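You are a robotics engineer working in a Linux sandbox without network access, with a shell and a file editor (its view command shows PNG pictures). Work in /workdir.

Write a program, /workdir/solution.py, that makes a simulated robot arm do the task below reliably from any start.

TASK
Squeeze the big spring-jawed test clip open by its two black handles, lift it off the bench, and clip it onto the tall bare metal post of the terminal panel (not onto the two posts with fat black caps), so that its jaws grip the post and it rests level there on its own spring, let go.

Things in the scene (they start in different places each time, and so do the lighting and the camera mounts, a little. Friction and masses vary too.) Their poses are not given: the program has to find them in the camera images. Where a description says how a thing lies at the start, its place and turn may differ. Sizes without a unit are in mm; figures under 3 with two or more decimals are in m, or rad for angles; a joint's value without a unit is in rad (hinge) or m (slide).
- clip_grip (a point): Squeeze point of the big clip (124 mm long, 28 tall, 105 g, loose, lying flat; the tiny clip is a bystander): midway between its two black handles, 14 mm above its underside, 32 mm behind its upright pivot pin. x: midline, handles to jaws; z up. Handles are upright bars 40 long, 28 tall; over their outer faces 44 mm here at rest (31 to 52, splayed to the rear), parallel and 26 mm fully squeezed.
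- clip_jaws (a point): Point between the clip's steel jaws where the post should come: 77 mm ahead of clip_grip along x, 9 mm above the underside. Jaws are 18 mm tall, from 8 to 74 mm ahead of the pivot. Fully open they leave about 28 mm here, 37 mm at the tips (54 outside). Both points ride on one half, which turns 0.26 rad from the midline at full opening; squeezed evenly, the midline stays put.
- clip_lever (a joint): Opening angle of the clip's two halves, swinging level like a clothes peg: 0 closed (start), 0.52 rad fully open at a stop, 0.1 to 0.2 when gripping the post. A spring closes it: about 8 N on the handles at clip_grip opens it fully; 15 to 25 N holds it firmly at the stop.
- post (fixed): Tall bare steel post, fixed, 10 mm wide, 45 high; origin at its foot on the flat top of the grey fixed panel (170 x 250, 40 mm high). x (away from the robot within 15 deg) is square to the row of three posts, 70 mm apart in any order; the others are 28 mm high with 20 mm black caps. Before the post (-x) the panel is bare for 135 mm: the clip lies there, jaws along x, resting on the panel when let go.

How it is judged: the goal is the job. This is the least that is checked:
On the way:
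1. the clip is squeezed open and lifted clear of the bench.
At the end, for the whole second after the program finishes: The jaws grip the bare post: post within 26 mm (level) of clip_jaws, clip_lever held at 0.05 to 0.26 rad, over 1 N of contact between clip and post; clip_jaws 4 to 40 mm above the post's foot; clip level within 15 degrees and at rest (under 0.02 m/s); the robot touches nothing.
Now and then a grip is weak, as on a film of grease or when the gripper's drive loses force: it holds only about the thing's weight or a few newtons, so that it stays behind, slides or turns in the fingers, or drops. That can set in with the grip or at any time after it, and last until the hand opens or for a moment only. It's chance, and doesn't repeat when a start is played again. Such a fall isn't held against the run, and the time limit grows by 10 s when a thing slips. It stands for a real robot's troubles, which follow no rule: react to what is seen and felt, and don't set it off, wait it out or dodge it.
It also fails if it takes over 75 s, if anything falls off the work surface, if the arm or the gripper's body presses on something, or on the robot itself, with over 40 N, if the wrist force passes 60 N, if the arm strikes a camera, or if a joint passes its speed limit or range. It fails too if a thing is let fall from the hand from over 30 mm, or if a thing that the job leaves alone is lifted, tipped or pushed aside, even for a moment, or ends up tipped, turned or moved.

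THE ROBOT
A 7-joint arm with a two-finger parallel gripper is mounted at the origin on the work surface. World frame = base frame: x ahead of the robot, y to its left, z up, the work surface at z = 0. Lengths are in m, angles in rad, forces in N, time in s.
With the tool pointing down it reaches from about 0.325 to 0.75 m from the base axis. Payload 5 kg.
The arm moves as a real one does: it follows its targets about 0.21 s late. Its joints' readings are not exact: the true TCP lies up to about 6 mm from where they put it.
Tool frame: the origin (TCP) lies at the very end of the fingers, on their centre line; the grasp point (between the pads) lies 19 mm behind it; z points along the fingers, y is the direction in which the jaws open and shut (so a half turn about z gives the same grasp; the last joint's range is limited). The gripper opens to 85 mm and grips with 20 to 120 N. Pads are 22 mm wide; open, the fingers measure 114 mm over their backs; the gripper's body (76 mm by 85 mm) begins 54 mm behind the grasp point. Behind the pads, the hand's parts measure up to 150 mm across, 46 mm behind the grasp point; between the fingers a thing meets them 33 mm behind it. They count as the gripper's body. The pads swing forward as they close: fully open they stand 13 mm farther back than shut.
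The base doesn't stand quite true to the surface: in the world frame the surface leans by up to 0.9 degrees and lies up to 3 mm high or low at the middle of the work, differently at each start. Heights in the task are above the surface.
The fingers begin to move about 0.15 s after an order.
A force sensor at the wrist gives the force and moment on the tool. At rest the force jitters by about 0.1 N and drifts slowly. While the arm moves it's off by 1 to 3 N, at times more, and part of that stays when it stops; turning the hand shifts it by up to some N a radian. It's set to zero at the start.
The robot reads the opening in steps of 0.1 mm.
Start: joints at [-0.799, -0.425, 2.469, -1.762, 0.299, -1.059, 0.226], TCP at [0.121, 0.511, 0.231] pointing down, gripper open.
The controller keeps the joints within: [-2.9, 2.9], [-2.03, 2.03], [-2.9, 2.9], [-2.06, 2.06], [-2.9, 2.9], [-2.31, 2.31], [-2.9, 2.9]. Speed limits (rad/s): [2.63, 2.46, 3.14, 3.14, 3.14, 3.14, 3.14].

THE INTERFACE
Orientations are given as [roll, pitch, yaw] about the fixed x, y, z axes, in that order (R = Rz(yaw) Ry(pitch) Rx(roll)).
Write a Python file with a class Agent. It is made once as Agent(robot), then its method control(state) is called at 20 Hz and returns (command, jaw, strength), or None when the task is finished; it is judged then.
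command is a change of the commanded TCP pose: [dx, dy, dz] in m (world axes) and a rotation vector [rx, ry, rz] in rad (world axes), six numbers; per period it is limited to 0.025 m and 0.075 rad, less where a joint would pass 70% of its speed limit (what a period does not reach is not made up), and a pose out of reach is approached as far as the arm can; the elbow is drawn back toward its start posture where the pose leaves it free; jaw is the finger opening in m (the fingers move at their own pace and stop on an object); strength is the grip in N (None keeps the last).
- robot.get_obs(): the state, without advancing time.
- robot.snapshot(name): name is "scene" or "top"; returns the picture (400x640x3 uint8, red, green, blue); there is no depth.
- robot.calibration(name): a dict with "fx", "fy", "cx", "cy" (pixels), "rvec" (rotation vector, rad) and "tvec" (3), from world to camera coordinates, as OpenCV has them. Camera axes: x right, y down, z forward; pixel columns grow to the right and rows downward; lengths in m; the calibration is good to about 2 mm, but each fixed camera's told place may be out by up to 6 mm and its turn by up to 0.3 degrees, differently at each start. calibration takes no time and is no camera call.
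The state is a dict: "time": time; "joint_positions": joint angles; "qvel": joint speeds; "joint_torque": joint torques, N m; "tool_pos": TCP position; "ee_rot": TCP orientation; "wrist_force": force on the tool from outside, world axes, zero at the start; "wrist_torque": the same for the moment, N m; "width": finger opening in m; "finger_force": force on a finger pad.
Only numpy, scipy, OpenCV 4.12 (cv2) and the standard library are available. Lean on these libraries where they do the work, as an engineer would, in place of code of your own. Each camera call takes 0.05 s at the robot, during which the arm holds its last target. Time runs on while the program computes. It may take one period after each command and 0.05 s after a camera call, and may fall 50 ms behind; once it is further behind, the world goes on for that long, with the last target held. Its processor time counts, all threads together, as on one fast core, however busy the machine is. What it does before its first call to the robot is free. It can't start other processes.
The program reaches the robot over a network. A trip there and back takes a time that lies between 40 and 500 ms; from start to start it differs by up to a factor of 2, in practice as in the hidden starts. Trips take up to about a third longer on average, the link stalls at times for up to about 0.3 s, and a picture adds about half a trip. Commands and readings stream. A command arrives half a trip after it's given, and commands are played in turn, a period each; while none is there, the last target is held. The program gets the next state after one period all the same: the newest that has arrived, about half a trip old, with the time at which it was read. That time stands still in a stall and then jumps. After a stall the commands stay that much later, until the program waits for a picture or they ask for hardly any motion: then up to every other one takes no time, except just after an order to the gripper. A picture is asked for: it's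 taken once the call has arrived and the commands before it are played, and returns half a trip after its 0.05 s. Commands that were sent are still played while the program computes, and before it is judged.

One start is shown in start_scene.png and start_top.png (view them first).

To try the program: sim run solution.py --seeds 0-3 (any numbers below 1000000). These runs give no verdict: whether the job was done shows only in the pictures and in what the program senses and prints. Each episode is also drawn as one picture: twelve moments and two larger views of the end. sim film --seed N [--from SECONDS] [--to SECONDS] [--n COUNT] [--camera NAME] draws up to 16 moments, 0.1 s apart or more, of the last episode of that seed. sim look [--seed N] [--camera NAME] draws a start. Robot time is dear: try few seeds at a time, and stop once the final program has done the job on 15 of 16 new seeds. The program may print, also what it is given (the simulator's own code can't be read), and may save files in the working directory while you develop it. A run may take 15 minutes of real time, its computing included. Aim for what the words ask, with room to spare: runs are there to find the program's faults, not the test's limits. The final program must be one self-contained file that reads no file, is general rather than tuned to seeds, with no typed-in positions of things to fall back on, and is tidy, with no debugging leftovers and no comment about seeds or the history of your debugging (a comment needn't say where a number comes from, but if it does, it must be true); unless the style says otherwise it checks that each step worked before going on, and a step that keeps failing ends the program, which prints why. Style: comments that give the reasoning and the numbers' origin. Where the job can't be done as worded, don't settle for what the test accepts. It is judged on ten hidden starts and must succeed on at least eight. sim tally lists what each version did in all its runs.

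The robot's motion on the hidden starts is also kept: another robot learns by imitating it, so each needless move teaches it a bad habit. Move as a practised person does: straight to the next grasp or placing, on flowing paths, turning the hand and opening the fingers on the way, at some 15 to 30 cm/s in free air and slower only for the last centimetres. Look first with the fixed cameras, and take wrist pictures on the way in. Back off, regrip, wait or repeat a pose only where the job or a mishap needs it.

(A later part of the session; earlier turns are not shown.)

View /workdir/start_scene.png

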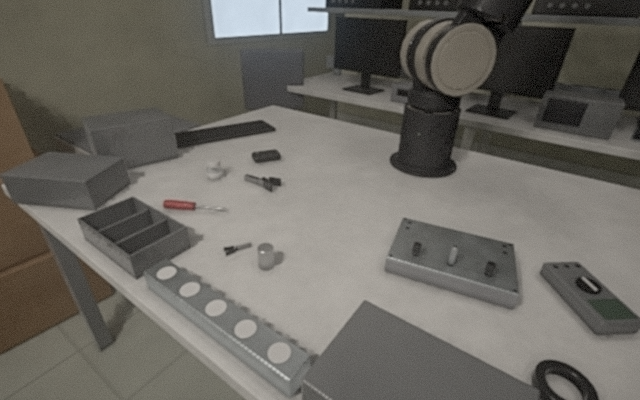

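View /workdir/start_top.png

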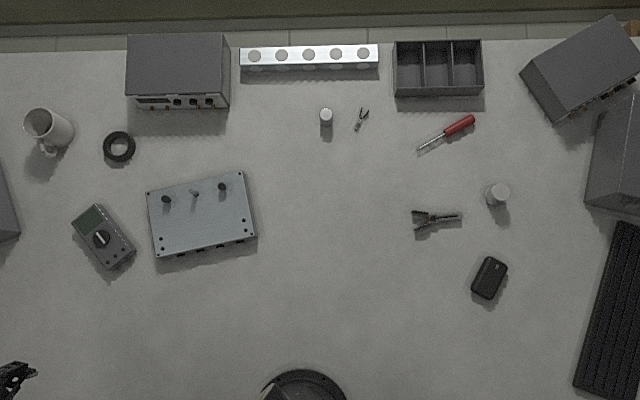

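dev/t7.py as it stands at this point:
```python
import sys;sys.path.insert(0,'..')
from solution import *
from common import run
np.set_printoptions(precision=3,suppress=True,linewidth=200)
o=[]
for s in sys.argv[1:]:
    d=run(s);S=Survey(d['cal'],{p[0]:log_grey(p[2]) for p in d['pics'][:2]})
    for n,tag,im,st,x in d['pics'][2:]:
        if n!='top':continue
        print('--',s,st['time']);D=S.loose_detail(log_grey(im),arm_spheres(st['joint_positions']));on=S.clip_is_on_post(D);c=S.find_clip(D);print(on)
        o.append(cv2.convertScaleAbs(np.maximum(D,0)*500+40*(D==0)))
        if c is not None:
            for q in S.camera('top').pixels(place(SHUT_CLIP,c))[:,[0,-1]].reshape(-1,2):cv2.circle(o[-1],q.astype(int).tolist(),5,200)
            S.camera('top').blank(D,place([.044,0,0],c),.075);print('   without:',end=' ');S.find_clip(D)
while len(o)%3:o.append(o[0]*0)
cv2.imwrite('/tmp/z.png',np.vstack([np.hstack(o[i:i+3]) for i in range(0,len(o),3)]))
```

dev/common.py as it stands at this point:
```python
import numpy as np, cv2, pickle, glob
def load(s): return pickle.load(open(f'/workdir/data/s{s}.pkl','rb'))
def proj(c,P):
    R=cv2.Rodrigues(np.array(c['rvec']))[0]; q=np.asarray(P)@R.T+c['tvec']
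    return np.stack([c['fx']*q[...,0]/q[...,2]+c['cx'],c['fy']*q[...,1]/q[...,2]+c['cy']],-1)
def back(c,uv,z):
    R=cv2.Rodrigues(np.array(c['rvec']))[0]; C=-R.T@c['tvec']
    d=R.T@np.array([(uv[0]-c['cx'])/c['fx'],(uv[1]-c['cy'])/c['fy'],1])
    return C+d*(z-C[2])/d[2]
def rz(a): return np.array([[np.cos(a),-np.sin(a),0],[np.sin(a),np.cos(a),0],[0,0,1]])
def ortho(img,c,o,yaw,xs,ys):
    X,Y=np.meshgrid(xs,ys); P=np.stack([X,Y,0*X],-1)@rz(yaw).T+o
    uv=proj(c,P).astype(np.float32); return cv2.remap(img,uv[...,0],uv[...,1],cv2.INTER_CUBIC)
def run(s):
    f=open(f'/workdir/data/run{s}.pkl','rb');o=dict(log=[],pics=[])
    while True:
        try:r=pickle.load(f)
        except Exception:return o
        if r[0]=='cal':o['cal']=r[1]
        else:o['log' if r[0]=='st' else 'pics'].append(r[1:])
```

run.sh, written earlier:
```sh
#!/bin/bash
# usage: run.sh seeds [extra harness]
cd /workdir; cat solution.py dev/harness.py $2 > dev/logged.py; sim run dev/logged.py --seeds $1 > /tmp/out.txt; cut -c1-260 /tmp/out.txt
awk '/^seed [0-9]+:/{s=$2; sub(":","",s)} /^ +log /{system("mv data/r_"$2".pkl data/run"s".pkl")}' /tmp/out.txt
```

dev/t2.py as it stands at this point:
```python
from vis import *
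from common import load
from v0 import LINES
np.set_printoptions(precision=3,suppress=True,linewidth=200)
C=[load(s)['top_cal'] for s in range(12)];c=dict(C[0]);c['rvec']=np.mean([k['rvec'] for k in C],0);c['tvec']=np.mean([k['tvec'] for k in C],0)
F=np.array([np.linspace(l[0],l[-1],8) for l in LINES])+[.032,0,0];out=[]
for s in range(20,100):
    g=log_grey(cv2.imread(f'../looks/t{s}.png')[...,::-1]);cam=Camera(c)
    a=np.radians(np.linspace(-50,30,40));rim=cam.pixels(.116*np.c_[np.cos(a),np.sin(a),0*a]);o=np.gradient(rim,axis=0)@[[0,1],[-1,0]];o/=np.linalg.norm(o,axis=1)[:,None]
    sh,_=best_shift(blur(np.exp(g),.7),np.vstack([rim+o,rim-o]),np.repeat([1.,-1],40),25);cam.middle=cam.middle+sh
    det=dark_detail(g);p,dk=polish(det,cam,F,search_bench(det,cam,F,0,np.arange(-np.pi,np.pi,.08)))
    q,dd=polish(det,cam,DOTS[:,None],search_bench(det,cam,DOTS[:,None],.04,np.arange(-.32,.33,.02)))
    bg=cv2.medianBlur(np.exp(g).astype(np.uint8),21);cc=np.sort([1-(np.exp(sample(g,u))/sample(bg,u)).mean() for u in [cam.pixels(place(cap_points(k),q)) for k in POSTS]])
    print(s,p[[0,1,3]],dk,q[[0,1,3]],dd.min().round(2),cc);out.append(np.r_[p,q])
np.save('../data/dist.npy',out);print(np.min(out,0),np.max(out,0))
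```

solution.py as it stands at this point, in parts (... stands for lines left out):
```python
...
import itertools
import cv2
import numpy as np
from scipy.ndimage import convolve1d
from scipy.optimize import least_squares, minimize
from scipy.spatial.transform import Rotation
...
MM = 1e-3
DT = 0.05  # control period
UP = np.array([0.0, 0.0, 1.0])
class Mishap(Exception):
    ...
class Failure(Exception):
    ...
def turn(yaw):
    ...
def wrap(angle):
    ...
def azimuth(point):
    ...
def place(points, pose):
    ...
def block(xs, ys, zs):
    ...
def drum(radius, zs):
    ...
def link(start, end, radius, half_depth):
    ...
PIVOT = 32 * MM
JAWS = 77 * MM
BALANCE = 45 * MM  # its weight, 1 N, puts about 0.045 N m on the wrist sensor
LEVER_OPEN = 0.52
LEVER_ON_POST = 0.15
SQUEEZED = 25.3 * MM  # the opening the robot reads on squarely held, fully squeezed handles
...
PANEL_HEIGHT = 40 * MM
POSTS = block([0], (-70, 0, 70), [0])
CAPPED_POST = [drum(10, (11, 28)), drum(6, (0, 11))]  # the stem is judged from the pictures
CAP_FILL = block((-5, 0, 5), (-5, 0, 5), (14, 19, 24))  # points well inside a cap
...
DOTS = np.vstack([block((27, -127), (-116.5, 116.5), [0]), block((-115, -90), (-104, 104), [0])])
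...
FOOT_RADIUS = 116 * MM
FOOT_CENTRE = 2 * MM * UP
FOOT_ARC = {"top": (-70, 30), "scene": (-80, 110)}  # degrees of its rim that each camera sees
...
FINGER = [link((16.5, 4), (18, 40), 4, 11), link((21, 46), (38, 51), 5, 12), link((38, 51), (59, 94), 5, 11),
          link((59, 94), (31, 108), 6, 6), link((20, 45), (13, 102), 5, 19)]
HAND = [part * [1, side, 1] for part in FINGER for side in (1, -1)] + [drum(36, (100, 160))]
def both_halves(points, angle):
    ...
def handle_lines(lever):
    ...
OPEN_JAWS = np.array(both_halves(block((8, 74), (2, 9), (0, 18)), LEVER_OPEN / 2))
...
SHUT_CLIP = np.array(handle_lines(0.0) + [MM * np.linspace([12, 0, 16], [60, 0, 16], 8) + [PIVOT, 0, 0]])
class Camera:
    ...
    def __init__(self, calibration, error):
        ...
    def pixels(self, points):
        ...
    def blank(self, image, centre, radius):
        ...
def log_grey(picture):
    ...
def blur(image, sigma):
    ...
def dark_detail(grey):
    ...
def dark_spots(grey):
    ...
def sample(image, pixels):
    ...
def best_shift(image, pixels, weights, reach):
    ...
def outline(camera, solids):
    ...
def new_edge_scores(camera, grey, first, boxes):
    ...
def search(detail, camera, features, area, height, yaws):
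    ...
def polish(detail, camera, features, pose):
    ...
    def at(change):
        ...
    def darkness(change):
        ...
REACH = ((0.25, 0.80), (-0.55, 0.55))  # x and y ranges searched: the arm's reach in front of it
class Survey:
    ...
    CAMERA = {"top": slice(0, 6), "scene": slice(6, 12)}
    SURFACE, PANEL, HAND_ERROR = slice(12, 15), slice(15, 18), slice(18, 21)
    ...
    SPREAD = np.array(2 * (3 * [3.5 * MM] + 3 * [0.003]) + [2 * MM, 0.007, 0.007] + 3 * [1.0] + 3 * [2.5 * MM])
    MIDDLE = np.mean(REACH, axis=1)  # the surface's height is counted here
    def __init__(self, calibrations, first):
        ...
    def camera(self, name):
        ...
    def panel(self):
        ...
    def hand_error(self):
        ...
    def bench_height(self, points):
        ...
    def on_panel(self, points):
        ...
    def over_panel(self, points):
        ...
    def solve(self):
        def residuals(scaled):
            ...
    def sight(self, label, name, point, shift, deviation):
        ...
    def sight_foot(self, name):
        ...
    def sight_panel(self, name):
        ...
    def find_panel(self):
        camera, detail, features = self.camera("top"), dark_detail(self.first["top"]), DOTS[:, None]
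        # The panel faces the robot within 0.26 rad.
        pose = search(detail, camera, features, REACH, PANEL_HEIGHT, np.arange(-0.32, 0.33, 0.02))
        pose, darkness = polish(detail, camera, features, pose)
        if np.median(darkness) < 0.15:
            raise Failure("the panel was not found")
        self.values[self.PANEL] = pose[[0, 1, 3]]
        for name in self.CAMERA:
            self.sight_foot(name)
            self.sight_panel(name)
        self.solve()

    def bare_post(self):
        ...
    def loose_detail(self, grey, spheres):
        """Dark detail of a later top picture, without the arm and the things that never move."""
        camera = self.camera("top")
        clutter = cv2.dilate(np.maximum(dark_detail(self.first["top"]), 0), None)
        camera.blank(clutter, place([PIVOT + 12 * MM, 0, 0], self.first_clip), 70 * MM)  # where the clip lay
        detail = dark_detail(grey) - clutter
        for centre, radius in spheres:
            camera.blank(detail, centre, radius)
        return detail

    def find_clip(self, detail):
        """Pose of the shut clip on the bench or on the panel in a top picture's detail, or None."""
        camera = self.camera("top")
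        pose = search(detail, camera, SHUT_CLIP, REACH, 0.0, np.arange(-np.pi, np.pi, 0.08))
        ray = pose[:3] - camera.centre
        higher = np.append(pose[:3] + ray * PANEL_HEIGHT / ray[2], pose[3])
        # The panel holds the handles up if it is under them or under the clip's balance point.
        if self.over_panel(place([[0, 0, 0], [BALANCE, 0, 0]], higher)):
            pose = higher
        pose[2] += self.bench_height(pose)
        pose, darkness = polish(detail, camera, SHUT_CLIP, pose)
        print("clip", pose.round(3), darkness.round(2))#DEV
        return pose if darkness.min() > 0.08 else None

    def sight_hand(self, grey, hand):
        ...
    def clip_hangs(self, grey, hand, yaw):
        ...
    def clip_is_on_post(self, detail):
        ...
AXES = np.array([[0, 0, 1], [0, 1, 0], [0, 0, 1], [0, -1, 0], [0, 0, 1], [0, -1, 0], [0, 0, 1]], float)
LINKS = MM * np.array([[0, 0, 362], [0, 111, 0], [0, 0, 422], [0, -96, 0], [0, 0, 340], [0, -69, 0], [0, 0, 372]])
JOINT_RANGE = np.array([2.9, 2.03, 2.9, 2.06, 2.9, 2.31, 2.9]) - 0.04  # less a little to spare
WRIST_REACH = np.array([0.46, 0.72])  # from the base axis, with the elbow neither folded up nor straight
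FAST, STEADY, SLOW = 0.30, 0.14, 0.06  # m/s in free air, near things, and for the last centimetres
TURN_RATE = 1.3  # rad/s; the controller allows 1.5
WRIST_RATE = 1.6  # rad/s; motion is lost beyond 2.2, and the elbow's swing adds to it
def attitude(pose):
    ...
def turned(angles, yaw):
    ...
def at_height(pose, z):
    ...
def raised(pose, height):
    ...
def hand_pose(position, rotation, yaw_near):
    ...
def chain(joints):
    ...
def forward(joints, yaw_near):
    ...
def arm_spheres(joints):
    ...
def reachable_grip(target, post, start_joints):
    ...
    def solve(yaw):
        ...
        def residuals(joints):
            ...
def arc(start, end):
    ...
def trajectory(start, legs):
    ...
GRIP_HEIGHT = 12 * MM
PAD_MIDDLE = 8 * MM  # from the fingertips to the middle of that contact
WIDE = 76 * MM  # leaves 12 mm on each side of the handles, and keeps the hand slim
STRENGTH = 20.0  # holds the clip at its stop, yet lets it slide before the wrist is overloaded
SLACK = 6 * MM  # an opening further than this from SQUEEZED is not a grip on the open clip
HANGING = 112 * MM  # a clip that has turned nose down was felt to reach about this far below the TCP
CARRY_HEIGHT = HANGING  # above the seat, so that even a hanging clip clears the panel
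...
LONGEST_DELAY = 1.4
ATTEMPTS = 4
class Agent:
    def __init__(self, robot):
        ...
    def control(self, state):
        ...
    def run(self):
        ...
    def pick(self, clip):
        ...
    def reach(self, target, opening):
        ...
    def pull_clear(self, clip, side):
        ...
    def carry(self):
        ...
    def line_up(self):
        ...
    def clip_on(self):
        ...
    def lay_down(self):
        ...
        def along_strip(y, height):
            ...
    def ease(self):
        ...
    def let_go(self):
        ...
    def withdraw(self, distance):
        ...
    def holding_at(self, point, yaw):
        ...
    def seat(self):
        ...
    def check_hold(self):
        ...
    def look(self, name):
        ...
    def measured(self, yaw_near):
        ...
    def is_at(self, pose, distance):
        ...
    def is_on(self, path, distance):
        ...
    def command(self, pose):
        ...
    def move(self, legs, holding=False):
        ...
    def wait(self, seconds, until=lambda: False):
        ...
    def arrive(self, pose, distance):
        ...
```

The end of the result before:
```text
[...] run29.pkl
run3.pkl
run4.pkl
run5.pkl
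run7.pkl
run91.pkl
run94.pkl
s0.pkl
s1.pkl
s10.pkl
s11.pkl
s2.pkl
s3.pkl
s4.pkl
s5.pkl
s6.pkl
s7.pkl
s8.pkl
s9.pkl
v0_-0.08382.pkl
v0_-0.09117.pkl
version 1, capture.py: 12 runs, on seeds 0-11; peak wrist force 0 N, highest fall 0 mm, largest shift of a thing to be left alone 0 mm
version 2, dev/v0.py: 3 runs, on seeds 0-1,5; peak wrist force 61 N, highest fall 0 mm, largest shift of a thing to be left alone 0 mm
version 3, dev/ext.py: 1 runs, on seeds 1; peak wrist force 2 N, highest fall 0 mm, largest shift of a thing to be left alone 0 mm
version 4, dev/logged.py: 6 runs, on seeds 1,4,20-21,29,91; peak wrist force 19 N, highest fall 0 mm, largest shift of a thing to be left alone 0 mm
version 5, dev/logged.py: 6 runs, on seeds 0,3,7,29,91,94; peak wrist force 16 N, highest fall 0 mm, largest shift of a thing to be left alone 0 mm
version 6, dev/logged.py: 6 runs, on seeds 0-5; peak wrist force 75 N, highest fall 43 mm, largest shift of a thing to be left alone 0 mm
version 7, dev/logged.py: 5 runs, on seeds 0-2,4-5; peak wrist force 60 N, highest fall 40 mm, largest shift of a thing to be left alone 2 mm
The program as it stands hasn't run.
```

```bash
cd /workdir && sed -n 800,850p solution.py; cd dev && python t7.py 0 1 2 3 4 5 7 29 91 94
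```

```text
    def move(self, legs, holding=False):
        for pose in trajectory(self.pose, legs):
            if holding:
                self.check_hold()
            yield self.command(pose)

    def wait(self, seconds, until=lambda: False):
        """Hold still for at most that long; returns whether the condition came true."""
        for _ in range(round(seconds / DT)):
            if until():
                return True
            yield self.command(self.pose)
        return until()

    def arrive(self, pose, distance):
        """Wait for the hand to reach a commanded pose, making up any motion that was lost."""
        for _ in range(3):
            if (yield from self.wait(LONGEST_DELAY, lambda: self.is_at(pose, distance))):
                return
            self.pose = self.measured(self.pose[3])
            print("lost", ((self.pose - pose) * 1e3).round(0), self.state["joint_positions"].round(2))#DEV
            yield from self.move([(pose, SLOW)])
        raise Failure("the arm cannot reach the pose that it needs")
clip [ 0.411 -0.284 -0.    -0.398] [0.48 0.36 0.58]
-- 0 16.8167
final 3.4 18.3 yaw -0.216 [0.03 0.05]
clip [ 0.653  0.117  0.042 -1.795] [0.29 0.03 0.25]
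False
clip [ 0.439 -0.156 -0.001 -1.647] [0.47 0.45 0.47]
-- 1 11.55
final -13.4 14.7 yaw 0.136 [-0.   -0.01]
clip [ 0.412 -0.065 -0.001  0.549] [0.51 0.39 0.48]
False
   without: clip [ 0.405  0.358  0.039 -0.022] [0.03 0.02 0.  ]
-- 1 26.5333
final -1.3 0.6 yaw 0.015 [0.2  0.27]
clip [0.462 0.165 0.038 0.252] [0.13 0.21 0.23]
True
   without: clip [0.544 0.258 0.038 1.546] [-0.07  0.01  0.08]
clip [ 0.625 -0.258 -0.001 -2.706] [0.46 0.41 0.3 ]
-- 2 18.1
final -9.7 -49.6 yaw 0.379 [ 0.04 -0.01]
clip [ 0.581  0.248  0.042 -1.76 ] [0.91 0.46 0.91]
False
   without: clip [0.792 0.42  0.004 1.362] [-0.02  0.15 -0.01]
-- 2 31.175
final 2.5 1.3 yaw -0.001 [0.52 0.31]
clip [ 0.538  0.091  0.041 -0.184] [0.41 0.19 0.45]
True
   without: clip [0.792 0.313 0.003 1.376] [-0.    0.13  0.  ]
clip [ 0.587 -0.321  0.    -1.465] [0.38 0.42 0.45]
-- 3 17.375
final 26.0 -2.5 yaw 0.250 [-0.01 -0.01]
clip [ 0.499  0.207  0.    -3.167] [0.2  0.2  0.18]
False
   without: clip [ 0.514  0.208  0.    -3.109] [0.01 0.01 0.  ]
-- 3 19.025
final 26.0 -0.3 yaw 0.264 [-0.01 -0.01]
clip [ 0.499  0.206  0.    -3.166] [0.21 0.21 0.27]
False
   without: clip [ 0.514  0.21   0.    -3.115] [0.02 0.01 0.  ]
-- 3 36.1917
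final -8.8 16.6 yaw -0.299 [0.19 0.22]
clip [ 0.59   0.216  0.041 -1.515] [0.87 0.64 0.28]
False
   without: clip [ 0.29   0.306 -0.002 -2.649] [0.   0.01 0.01]
-- 3 47.9083
final 0.3 0.3 yaw 0.031 [0.67 0.41]
clip [0.582 0.211 0.041 0.113] [0.53 0.23 0.39]
True
   without: clip [ 0.335  0.151 -0.002  1.237] [0.01 0.01 0.01]
clip [ 0.631 -0.231 -0.     2.016] [0.3  0.4  0.52]
-- 4 13.125
final 29.5 4.8 yaw 0.131 [-0.01  0.  ]
clip [ 0.368  0.122 -0.     2.8  ] [0.49 0.42 0.31]
False
   without: clip [ 0.631 -0.23  -0.     2.025] [0.01 0.01 0.  ]
-- 4 20.2333
final 8.1 3.3 yaw 0.113 [-0.01 -0.  ]
clip [ 0.368  0.122 -0.     2.795] [0.43 0.42 0.32]
False
   without: clip [ 0.628 -0.229 -0.     2.052] [0.01 0.   0.01]
-- 4 35.1
final 3.1 -1.0 yaw 0.016 [0.32 0.42]
clip [ 0.51   0.088  0.039 -0.195] [0.27 0.37 0.41]
True
   without: clip [ 0.787  0.317 -0.001  1.907] [ 0.05 -0.17  0.01]
clip [ 0.503 -0.202 -0.001  1.086] [0.44 0.46 0.38]
-- 5 10.8417
final -28.8 -1.4 yaw 0.285 [0. 0.]
clip [ 0.461 -0.177 -0.001  1.1  ] [0.51 0.46 0.42]
False
   without: clip [ 0.585 -0.209 -0.001 -2.552] [0.   0.01 0.01]
-- 5 16.9583
final 26.2 -6.6 yaw 0.291 [-0.01 -0.01]
clip [ 0.461 -0.177 -0.001  1.104] [0.47 0.48 0.49]
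False
   without: clip [0.297 0.297 0.002 0.421] [0.01 0.01 0.01]
-- 5 27.05
final 26.4 -7.5 yaw 0.318 [-0.01 -0.01]
clip [ 0.386  0.377  0.002 -1.636] [0.48 0.57 0.42]
False
   without: clip [ 0.515 -0.14  -0.001 -1.852] [0.   0.01 0.01]
-- 5 33.725
final 26.3 -6.5 yaw 0.302 [-0.01 -0.01]
clip [ 0.386  0.375  0.002 -1.642] [0.43 0.48 0.82]
False
   without: clip [ 0.384  0.384  0.002 -1.744] [0.01 0.06 0.  ]
clip [ 0.499 -0.352 -0.003 -0.109] [0.35 0.45 0.52]
-- 7 16.325
final -0.2 1.5 yaw -0.021 [0.43 0.44]
clip [ 0.503  0.071  0.041 -0.132] [0.3  0.4  0.29]
True
   without: clip [ 0.485 -0.367 -0.003 -0.282] [0.   0.01 0.  ]
clip [ 0.629 -0.098 -0.001  3.068] [0.5  0.53 0.61]
-- 29 15.2333
final 3.6 -0.8 yaw 0.019 [0.71 0.43]
clip [ 0.608  0.103  0.037 -0.086] [0.61 0.31 0.62]
True
   without: clip [ 0.56  -0.06  -0.001  0.162] [0.09 0.01 0.01]
clip [ 0.516 -0.409  0.001  0.386] [0.3  0.2  0.48]
-- 91 18.45
final -0.7 -1.2 yaw 0.021 [0.25 0.36]
clip [ 0.496  0.31   0.037 -0.036] [0.25 0.12 0.18]
True
   without: clip [ 0.559 -0.429  0.002 -0.247] [ 0.    0.06 -0.01]
clip [ 0.436 -0.401 -0.001  1.697] [0.47 0.55 0.57]
-- 94 18.1417
final 5.8 1.7 yaw 0.006 [0.3  0.44]
clip [ 0.518  0.216  0.042 -0.22 ] [0.26 0.42 0.27]
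True
   without: clip [ 0.785  0.297  0.004 -1.861] [-0.07  0.08  0.01]
```

```bash
cd /workdir && python - <<'E'
s=open('solution.py').read()
s=s.replace("""        detail = dark_detail(grey) - clutter
""","""        detail = dark_detail(grey)
        detail -= np.clip(detail, 0, clutter)
""")
s=s.replace("""        return pose if darkness.min() > 0.08 else None
""","""        # In trials the lines read 0.18 or more, and the best false match had two below 0.03.
        # One line may be lost where it lies over something that was dark before.
        return pose if np.median(darkness) > 0.12 else None
""")
open('solution.py','w').write(s)
E
cd dev && python t7.py 0 1 2 3 4 5 7 29 91 94 | grep -v '^final'
```

```text
clip [ 0.411 -0.284 -0.    -0.398] [0.48 0.36 0.58]
-- 0 16.8167
clip [ 0.653  0.117  0.042 -1.794] [0.29 0.22 0.24]
False
   without: clip [ 0.665  0.174  0.002 -0.476] [-0.    0.05  0.02]
clip [ 0.439 -0.156 -0.001 -1.647] [0.47 0.45 0.47]
-- 1 11.55
clip [ 0.412 -0.065 -0.001  0.549] [0.51 0.39 0.48]
False
   without: clip [ 0.405  0.359  0.039 -0.073] [0.03 0.02 0.01]
-- 1 26.5333
clip [0.461 0.165 0.038 0.248] [0.13 0.21 0.24]
True
   without: clip [ 0.527  0.319  0.038 -1.173] [0.08 0.01 0.01]
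clip [ 0.625 -0.258 -0.001 -2.706] [0.46 0.41 0.3 ]
-- 2 18.1
clip [ 0.581  0.248  0.042 -1.758] [0.91 0.5  0.91]
False
   without: clip [0.792 0.424 0.004 1.357] [-0.01  0.14 -0.  ]
-- 2 31.175
clip [ 0.538  0.091  0.041 -0.189] [0.41 0.2  0.48]
True
   without: clip [0.634 0.219 0.042 0.594] [-0.01  0.04 -0.01]
clip [ 0.587 -0.321  0.    -1.465] [0.38 0.42 0.45]
-- 3 17.375
clip [ 0.499  0.207  0.    -3.172] [0.21 0.23 0.18]
False
   without: clip [ 0.508  0.231  0.    -1.298] [0.04 0.   0.01]
-- 3 19.025
clip [ 0.499  0.206  0.    -3.166] [0.22 0.24 0.26]
False
   without: clip [ 0.508  0.232  0.    -1.3  ] [0.04 0.   0.01]
-- 3 36.1917
clip [ 0.59   0.216  0.041 -1.515] [0.87 0.64 0.28]
False
   without: clip [ 0.289  0.306 -0.002 -2.65 ] [0.   0.01 0.02]
-- 3 47.9083
clip [0.582 0.211 0.041 0.125] [0.53 0.22 0.44]
True
   without: clip [ 0.335  0.151 -0.002  1.232] [0.01 0.01 0.01]
clip [ 0.631 -0.231 -0.     2.016] [0.3  0.4  0.52]
-- 4 13.125
clip [ 0.368  0.122 -0.     2.8  ] [0.49 0.42 0.3 ]
False
   without: clip [0.472 0.093 0.039 1.637] [ 0.03 -0.    0.01]
-- 4 20.2333
clip [ 0.368  0.122 -0.     2.795] [0.43 0.42 0.32]
False
   without: clip [ 0.441  0.107 -0.001  1.097] [0.   0.04 0.  ]
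-- 4 35.1
clip [ 0.509  0.088  0.039 -0.194] [0.27 0.37 0.42]
True
   without: clip [ 0.787  0.322 -0.001  1.912] [ 0.05 -0.05  0.01]
clip [ 0.503 -0.202 -0.001  1.086] [0.44 0.46 0.38]
-- 5 10.8417
clip [ 0.461 -0.177 -0.001  1.1  ] [0.51 0.46 0.42]
False
   without: clip [ 0.348 -0.521 -0.002 -0.255] [ 0.01  0.03 -0.01]
-- 5 16.9583
clip [ 0.461 -0.177 -0.001  1.104] [0.47 0.48 0.49]
False
   without: clip [0.297 0.297 0.002 0.427] [0.01 0.01 0.01]
-- 5 27.05
clip [ 0.386  0.377  0.002 -1.636] [0.47 0.57 0.42]
False
   without: clip [ 0.449  0.146  0.041 -2.018] [-0.    0.03  0.01]
-- 5 33.725
clip [ 0.386  0.375  0.002 -1.641] [0.43 0.48 0.82]
False
   without: clip [ 0.326 -0.52  -0.002 -0.31 ] [-0.01  0.11 -0.02]
clip [ 0.499 -0.352 -0.003 -0.109] [0.35 0.45 0.52]
-- 7 16.325
clip [ 0.501  0.071  0.041 -0.136] [0.3  0.4  0.32]
True
   without: clip [0.779 0.381 0.006 1.374] [ 0.01  0.05 -0.03]
clip [ 0.629 -0.098 -0.001  3.068] [0.5  0.53 0.61]
-- 29 15.2333
clip [ 0.608  0.103  0.037 -0.092] [0.6  0.33 0.68]
True
   without: clip [ 0.565 -0.06  -0.001  0.156] [0.08 0.   0.02]
clip [ 0.516 -0.409  0.001  0.386] [0.3  0.2  0.48]
-- 91 18.45
clip [ 0.489  0.315  0.037 -0.109] [0.2  0.32 0.24]
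True
   without: clip [ 0.493 -0.441  0.001 -0.147] [0.   0.   0.03]
clip [ 0.436 -0.401 -0.001  1.697] [0.47 0.55 0.57]
-- 94 18.1417
clip [ 0.518  0.216  0.042 -0.215] [0.27 0.4  0.32]
True
   without: clip [0.787 0.239 0.004 1.447] [ 0.03  0.08 -0.08]
```

```bash
cd /workdir && python - <<'E'
s=open('solution.py').read()
s=s.replace("""        # In trials the lines read 0.18 or more, and the best false match had two below 0.03.
        # One line may be lost where it lies over something that was dark before.
""","""        # In trials a clip's lines read about 0.2 or more, and false matches had two below 0.04.
        # Two of the three will do, as one may lie over something that was dark before.
""")
open('solution.py','w').write(s)
E
dev/run.sh 0,5 dev/inject.py
```

```text
seed 0: ran (30.72 s, 0.36 s of it while the program computed)
  peaks (forces smoothed over 0.04 s; joint_speed as a share of its limit): {'wrist_N': 11.87, 'joint_speed': 0.43}
  printed:
    log -0.09117
    inject ('carry', 25, 8, 0.031)
    clip [ 0.411 -0.284 -0.    -0.398] [0.48 0.36 0.58]
    hold [ 0.     0.    -0.    -0.148  0.   ]
    hand [-0.1  0.4] 0.31
    pitch 0.07 0.20
    At 14.7 s the clip had slipped in the fingers and was laid down.
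    final -1.4 20.0 yaw -0.240 [0.04 0.05]
    clip [ 0.652  0.117  0.042 -1.791] [0.35 0.26 0.27]
    The clip is not on the post.
    hold [ 0.     0.     0.    -0.017  0.   ]
    hand [-0.2 -1.1] 0.33
    pitch 0.26 0.11
    shift [ 0.2  0.8 -1.7]
    touch 2.7 [-0.7 -0.8  7.1] -0.7
    final 0.8 -1.0 yaw 0.012 [0.33 0.37]
    The clip is on the post.
seed 5: ran (41.05 s, 0.57 s of it while the program computed)
  peaks (forces smoothed over 0.04 s; joint_speed as a share of its limit): {'wrist_N': 26.33, 'joint_speed': 0.36}
  printed:
    log -0.08382
    inject ('carry', 8, 8, 0.06)
    clip [ 5.030e-01 -2.020e-01 -1.000e-03  1.086e+00] [0.44 0.46 0.38]
    At 7.8 s the clip lay too close to the panel and was pulled clear.
    final -25.8 0.5 yaw 0.298 [0. 0.]
    clip [ 4.61e-01 -1.77e-01 -1.00e-03  1.10e+00] [0.5  0.47 0.45]
    The clip is not on the post.
    hold [ 0.    -0.     0.     0.507  1.   ]
    At 18.4 s the clip dropped out of the fingers.
    final -1.3 -39.6 yaw 0.157 [ 0.   -0.01]
    clip [ 0.377  0.336  0.002 -0.099] [0.37 0.17 0.08]
    The clip is not on the post.
    At 25.0 s the fingers stopped at 33 mm, not on the squeezed handles.
    final 16.2 21.8 yaw -0.068 [-0.  0.]
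    clip [ 0.4    0.335  0.002 -0.57 ] [0.03 0.87 0.27]
    The clip is not on the post.
    hold [ 0.    -0.    -0.     2.865  1.   ]
    hand [0.5 1.1] 0.3
    pitch 0.08 0.06
    At 37.5 s the clip had slipped in the fingers and was laid down.
    final -18.1 -33.9 yaw 0.111 [ 0. -0.]
    clip [0.496 0.12  0.041 2.8  ] [ 0.13  0.2  -0.01]
    The clip is not on the post.
    Giving up: 4 attempts have failed
seed 0 drawn, picture: /workdir/pics/film_41_0.png
seed 5 drawn, picture: /workdir/pics/film_41_5.png
2 run
```

View /workdir/pics/film_41_5.png

```bash
cd /workdir/dev && cat > t8.py <<'E'
import sys;sys.path.insert(0,'..')
from solution import *
from common import run
d=run(5);o=[]
S=Survey(d['cal'],{p[0]:log_grey(p[2]) for p in d['pics'][:2]})
for n,tag,im,st,x in d['pics'][2:]:
    print(n,tag,st['time'])
    if n!='top':q=x['pose'][:3]
    else:q=S.find_clip(S.loose_detail(log_grey(im),arm_spheres(st['joint_positions'])));q=place([.04,0,0],q)
    u,v=S.camera(n).pixels(q).astype(int);v=max(v,48)
    o.append(cv2.resize(im[v-48:v+48,u-48:u+48,::-1],None,fx=4,fy=4,interpolation=cv2.INTER_CUBIC))
cv2.imwrite('/tmp/z.png',cv2.convertScaleAbs(np.hstack(o),alpha=1.3))
E
python t8.py
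```

View /tmp/z.png

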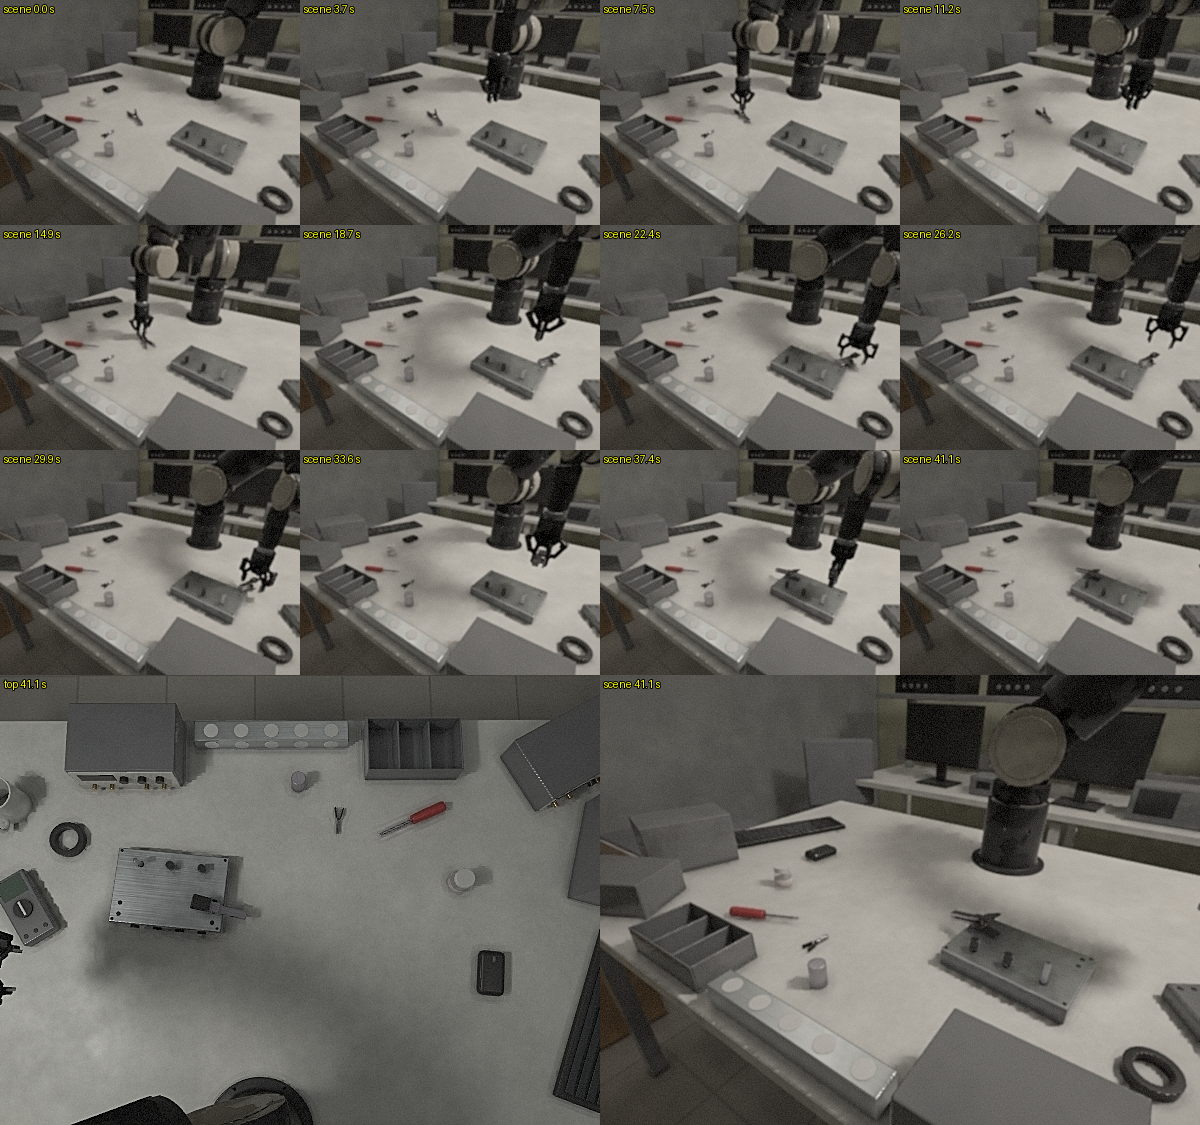

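```text
clip [ 5.030e-01 -2.020e-01 -1.000e-03  1.086e+00] [0.44 0.46 0.38]
top run 10.7667
clip [ 4.61e-01 -1.77e-01 -1.00e-03  1.10e+00] [0.5  0.47 0.45]
scene line_up 18.4
top run 20.0833
clip [ 0.377  0.336  0.002 -0.099] [0.37 0.17 0.08]
top run 27.2917
clip [ 0.4    0.335  0.002 -0.57 ] [0.03 0.87 0.27]
scene line_up 33.075
top run 39.5583
clip [0.496 0.12  0.041 2.808] [ 0.13  0.2  -0.01]
```

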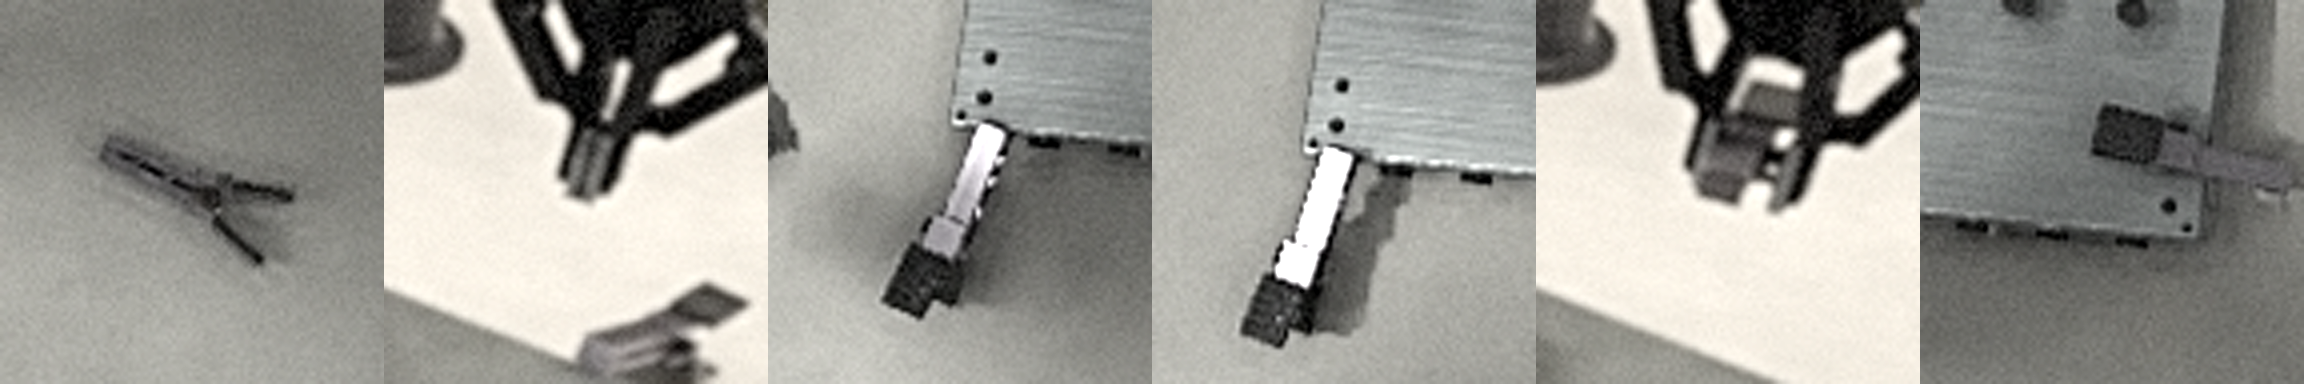

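```bash
cd /workdir && python - <<'E'
s=open('solution.py').read()
s=s.replace("""        # In trials a clip's lines read about 0.2 or more, and false matches had two below 0.04.
        # Two of the three will do, as one may lie over something that was dark before.
        return pose if np.median(darkness) > 0.12 else None
""","""        # In trials a flat clip's faintest line read about 0.2 or more; a clip that had fallen on
        # its side, which cannot be squeezed from above, read up to 0.08.
        return pose if darkness.min() > 0.1 else None
""")
open('solution.py','w').write(s)
E
cd dev; cat t6.py | head -30; cat > t9.py <<'E'
import sys;sys.path.insert(0,'..')
import solution,io,contextlib,re
from solution import *
from common import run,load
cal=run(0)['cal'];res=[]
for s in range(20,100):
    im=cv2.imread(f'../looks/t{s}.png')[...,::-1]
    if im.shape[0]!=400: im=cv2.resize(im,(640,400),interpolation=cv2.INTER_AREA)
    det=dark_detail(log_grey(np.ascontiguousarray(im)));cam=Camera(cal['top'],np.zeros(6))
    p=search(det,cam,SHUT_CLIP,REACH,0.0,np.arange(-np.pi,np.pi,0.08));p,dk=polish(det,cam,SHUT_CLIP,p)
    q=search(det,cam,DOTS[:,None],REACH,PANEL_HEIGHT,np.arange(-.32,.33,.02));q,d2=polish(det,cam,DOTS[:,None],q)
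    res.append((dk.min().round(2),s,np.median(d2).round(2)))
print(sorted(res)[:10]);print(sorted(r[2] for r in res)[:10])
E
python t9.py
```

```text
import sys;sys.path.insert(0,'..')
from solution import *
from common import load
import time
np.set_printoptions(precision=3,suppress=True,linewidth=200)
p=np.array([0,0,0,2.5,.2,-.13]);print(hand_pose(p[:3],attitude(p).as_matrix()*[1,-1,-1],2.),p)
d=load(0);q0=d['st']['joint_positions'];S=Survey.__new__(Survey);S.values=np.zeros(21)
for i,p in enumerate(np.load('../data/dist.npy')):
    S.values[S.PANEL]=p[[4,5,7]];post=S.on_panel([0,0,0])
    t=time.process_time();g=reachable_grip(np.r_[p[:2],.012,p[3]],post,q0);t=time.process_time()-t
    e=turned(g[3:],-p[3]);e[0]=wrap(e[0])
    room=[w for w in range(30,120,2) if S.over_panel(place(block((-15,0,15),(-w,w),[0]),p[:4]))]
    if abs(e).max()>.02 or t>.1 or room:print(i+20,p[:2],'rel %.2f'%(g[3]-azimuth(g)),e,'%.2f'%t,room[:1],post[:2])
[(np.float32(0.13), 79, np.float32(0.51)), (np.float32(0.13), 86, np.float32(0.47)), (np.float32(0.14), 71, np.float32(0.51)), (np.float32(0.15), 42, np.float32(0.62)), (np.float32(0.16), 34, np.float32(0.38)), (np.float32(0.19), 25, np.float32(0.16)), (np.float32(0.19), 49, np.float32(0.59)), (np.float32(0.2), 57, np.float32(0.87)), (np.float32(0.21), 20, np.float32(0.71)), (np.float32(0.21), 91, np.float32(0.61))]
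[np.float32(0.13), np.float32(0.16), np.float32(0.28), np.float32(0.33), np.float32(0.35), np.float32(0.37), np.float32(0.38), np.float32(0.4), np.float32(0.42), np.float32(0.44)]
```

```bash
cd /workdir/dev; cat > t9.py <<'E'
import sys;sys.path.insert(0,'..')
from solution import *
from common import run,load
cal=run(0)['cal'];res=[]
for s in range(20,100):
    im=cv2.imread(f'../looks/t{s}.png')[...,::-1].copy()
    det=dark_detail(log_grey(im));cam=Camera(cal['top'],np.zeros(6))
    p=search(det,cam,SHUT_CLIP,REACH,0.0,np.arange(-np.pi,np.pi,0.08));p,dk=polish(det,cam,SHUT_CLIP,p)
    q=search(det,cam,DOTS[:,None],REACH,PANEL_HEIGHT,np.arange(-.32,.33,.02));q,d2=polish(det,cam,DOTS[:,None],q)
    res.append((dk.min(),np.median(d2),s,im,p,q,dk,d2))
print(im.shape)
def crop(im,P,c,r,lab):
    u,v=cam.pixels(c).astype(int);f=380/(2*r);o=cv2.resize(im[v-r:v+r,u-r:u+r,::-1],(380,380),interpolation=cv2.INTER_CUBIC)
    for x in cam.pixels(P).reshape(-1,2):cv2.circle(o,((x-[u-r,v-r]+.5)*f).astype(int).tolist(),8 if r>50 else 2,(0,0,255))
    cv2.putText(o,str(lab),(5,20),0,.7,(0,0,255),2);return o
a=[];b=[]
for r in sorted(res,key=lambda r:r[0])[:4]:print(r[2],r[6].round(2));a.append(crop(r[3],place(SHUT_CLIP[:,[0,-1]],r[4]),place([.04,0,0],r[4]),40,r[2]))
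for r in sorted(res,key=lambda r:r[1])[:4]:print(r[2],r[7].round(2));b.append(crop(r[3],place(DOTS,r[5]),place([-.05,0,0],r[5]),85,r[2]))
cv2.imwrite('/tmp/z.png',np.vstack([np.hstack(a),np.hstack(b)]))
E
python t9.py
```

View /tmp/z.png

```text
(400, 640, 3)
86 [0.22 0.13 0.21]
79 [0.13 0.29 0.24]
71 [0.16 0.22 0.14]
42 [0.15 0.24 0.3 ]
58 [0.21 0.   0.32 0.02 0.67 0.04 0.75 0.02]
25 [ 0.35  0.07  0.19 -0.09  0.87  0.1   0.88  0.14]
75 [-0.01  0.61 -0.01  0.57 -0.01  1.25 -0.06  1.33]
28 [ 0.48  0.12  0.39 -0.14  1.31  0.27  1.61  0.25]
```

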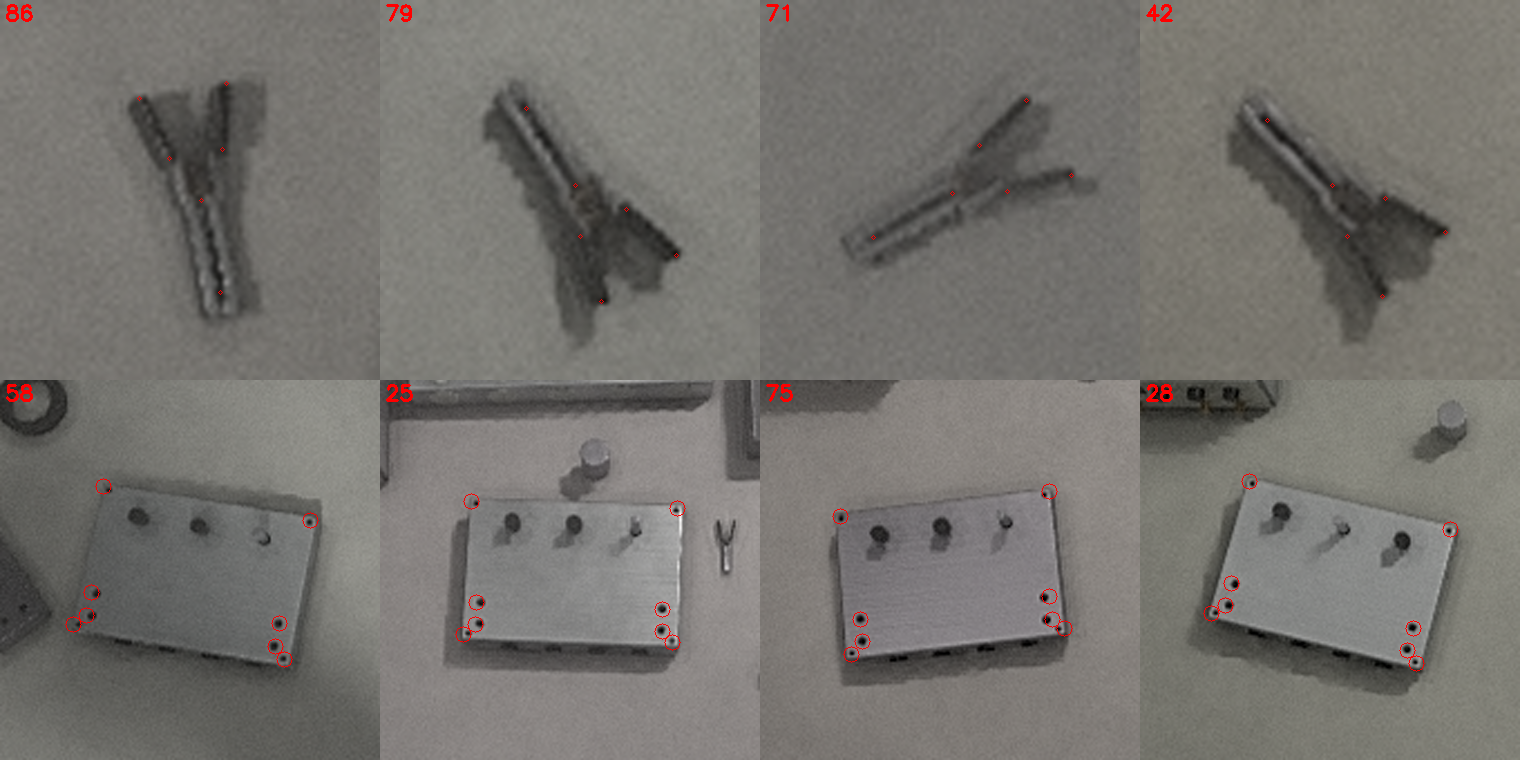

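```bash
cd /workdir && python - <<'E'
s=open('solution.py').read()
s=s.replace("""        # In trials a flat clip's faintest line read about 0.2 or more; a clip that had fallen on
        # its side, which cannot be squeezed from above, read up to 0.08.
        return pose if darkness.min() > 0.1 else None
""","""        # Even in its own shadow, a flat clip's faintest line read 0.13 in trial pictures.  A clip
        # on its side, which cannot be squeezed from above, does not show all three lines.
        return pose if darkness.min() > 0.09 else None
""")
s=s.replace("""        if np.median(darkness) < 0.15:
""","""        if darkness.mean() < 0.15:  # its dots typically read 0.5 or more
""")
open('solution.py','w').write(s)
E
dev/run.sh 53,60,71,86
```

```text
seed 53: ran (17.77 s, 0.38 s of it while the program computed)
  peaks (forces smoothed over 0.04 s; joint_speed as a share of its limit): {'wrist_N': 14.15, 'joint_speed': 0.39}
  printed:
    log -0.10053
    clip [ 0.432 -0.137 -0.001  0.883] [0.5  0.53 0.65]
    hold [0.    0.003 0.04  0.376 1.   ]
    hand [0.8 0.7] 0.29
    pitch 0.41 0.35
    shift [-0.4 -1.3  0.8]
    touch -1.3 [-1.9 -0.1  6.7] -1.2
    final 2.5 -1.7 yaw 0.001 [0.19 0.38]
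    The clip is on the post.
seed 60: ran (19.64 s, 0.43 s of it while the program computed)
  peaks (forces smoothed over 0.04 s; joint_speed as a share of its limit): {'wrist_N': 13.49, 'joint_speed': 0.32}
  printed:
    log -0.10280
    clip [ 0.647 -0.214  0.    -2.975] [0.35 0.27 0.35]
    hold [-0.    -0.     0.059 -0.017  0.   ]
    hand [ 0.6 -0.4] 0.38
    pitch 0.37 0.16
    shift [ 0.4 -1.  -0.7]
    touch 1.3 [1.4 2.7 9.8] -1.6
    final -3.5 -1.7 yaw 0.065 [0.37 0.42]
    The clip is on the post.
seed 71: ran (17.11 s, 0.4 s of it while the program computed)
  peaks (forces smoothed over 0.04 s; joint_speed as a share of its limit): {'wrist_N': 13.0, 'joint_speed': 0.41}
  printed:
    log -0.06444
    clip [ 5.410e-01 -2.750e-01  1.000e-03  2.078e+00] [0.17 0.21 0.15]
    hold [ 0.    -0.     0.006 -0.148  0.   ]
    hand [ 1.2 -1.5] 0.15
    pitch 0.32 0.19
    shift [ 1.1 -1.4 -2.7]
    touch 2.2 [ 0.1  2.5 10.4] -0.5
    final 3.5 -0.3 yaw 0.029 [0.35 0.25]
    The clip is on the post.
seed 86: ran (21.13 s, 0.35 s of it while the program computed)
  peaks (forces smoothed over 0.04 s; joint_speed as a share of its limit): {'wrist_N': 14.56, 'joint_speed': 0.36}
  printed:
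    log -0.08000
    clip [ 4.990e-01 -3.480e-01  1.000e-03 -2.975e+00] [0.23 0.13 0.22]
    hold [ 0.     0.008  0.032 -0.017  0.   ]
    late
    lost [  1.  -3.  -1. -26.  -1.   4.] [-1.89 -0.44  2.36 -2.06  0.44 -0.84  0.3 ]
    hand [0.7 1.3] 0.2
    pitch 0.32 0.14
    shift [ 0.  -1.6  2.2]
    touch -2.5 [0.8 2.6 9.6] -1.9
    final 2.8 0.4 yaw 0.014 [0.23 0.24]
    The clip is on the post.
seed 53 drawn, picture: /workdir/pics/film_45_53.png
seed 60 drawn, picture: /workdir/pics/film_45_60.png
seed 71 drawn, picture: /workdir/pics/film_45_71.png
seed 86 drawn, picture: /workdir/pics/film_45_86.png
4 run
```

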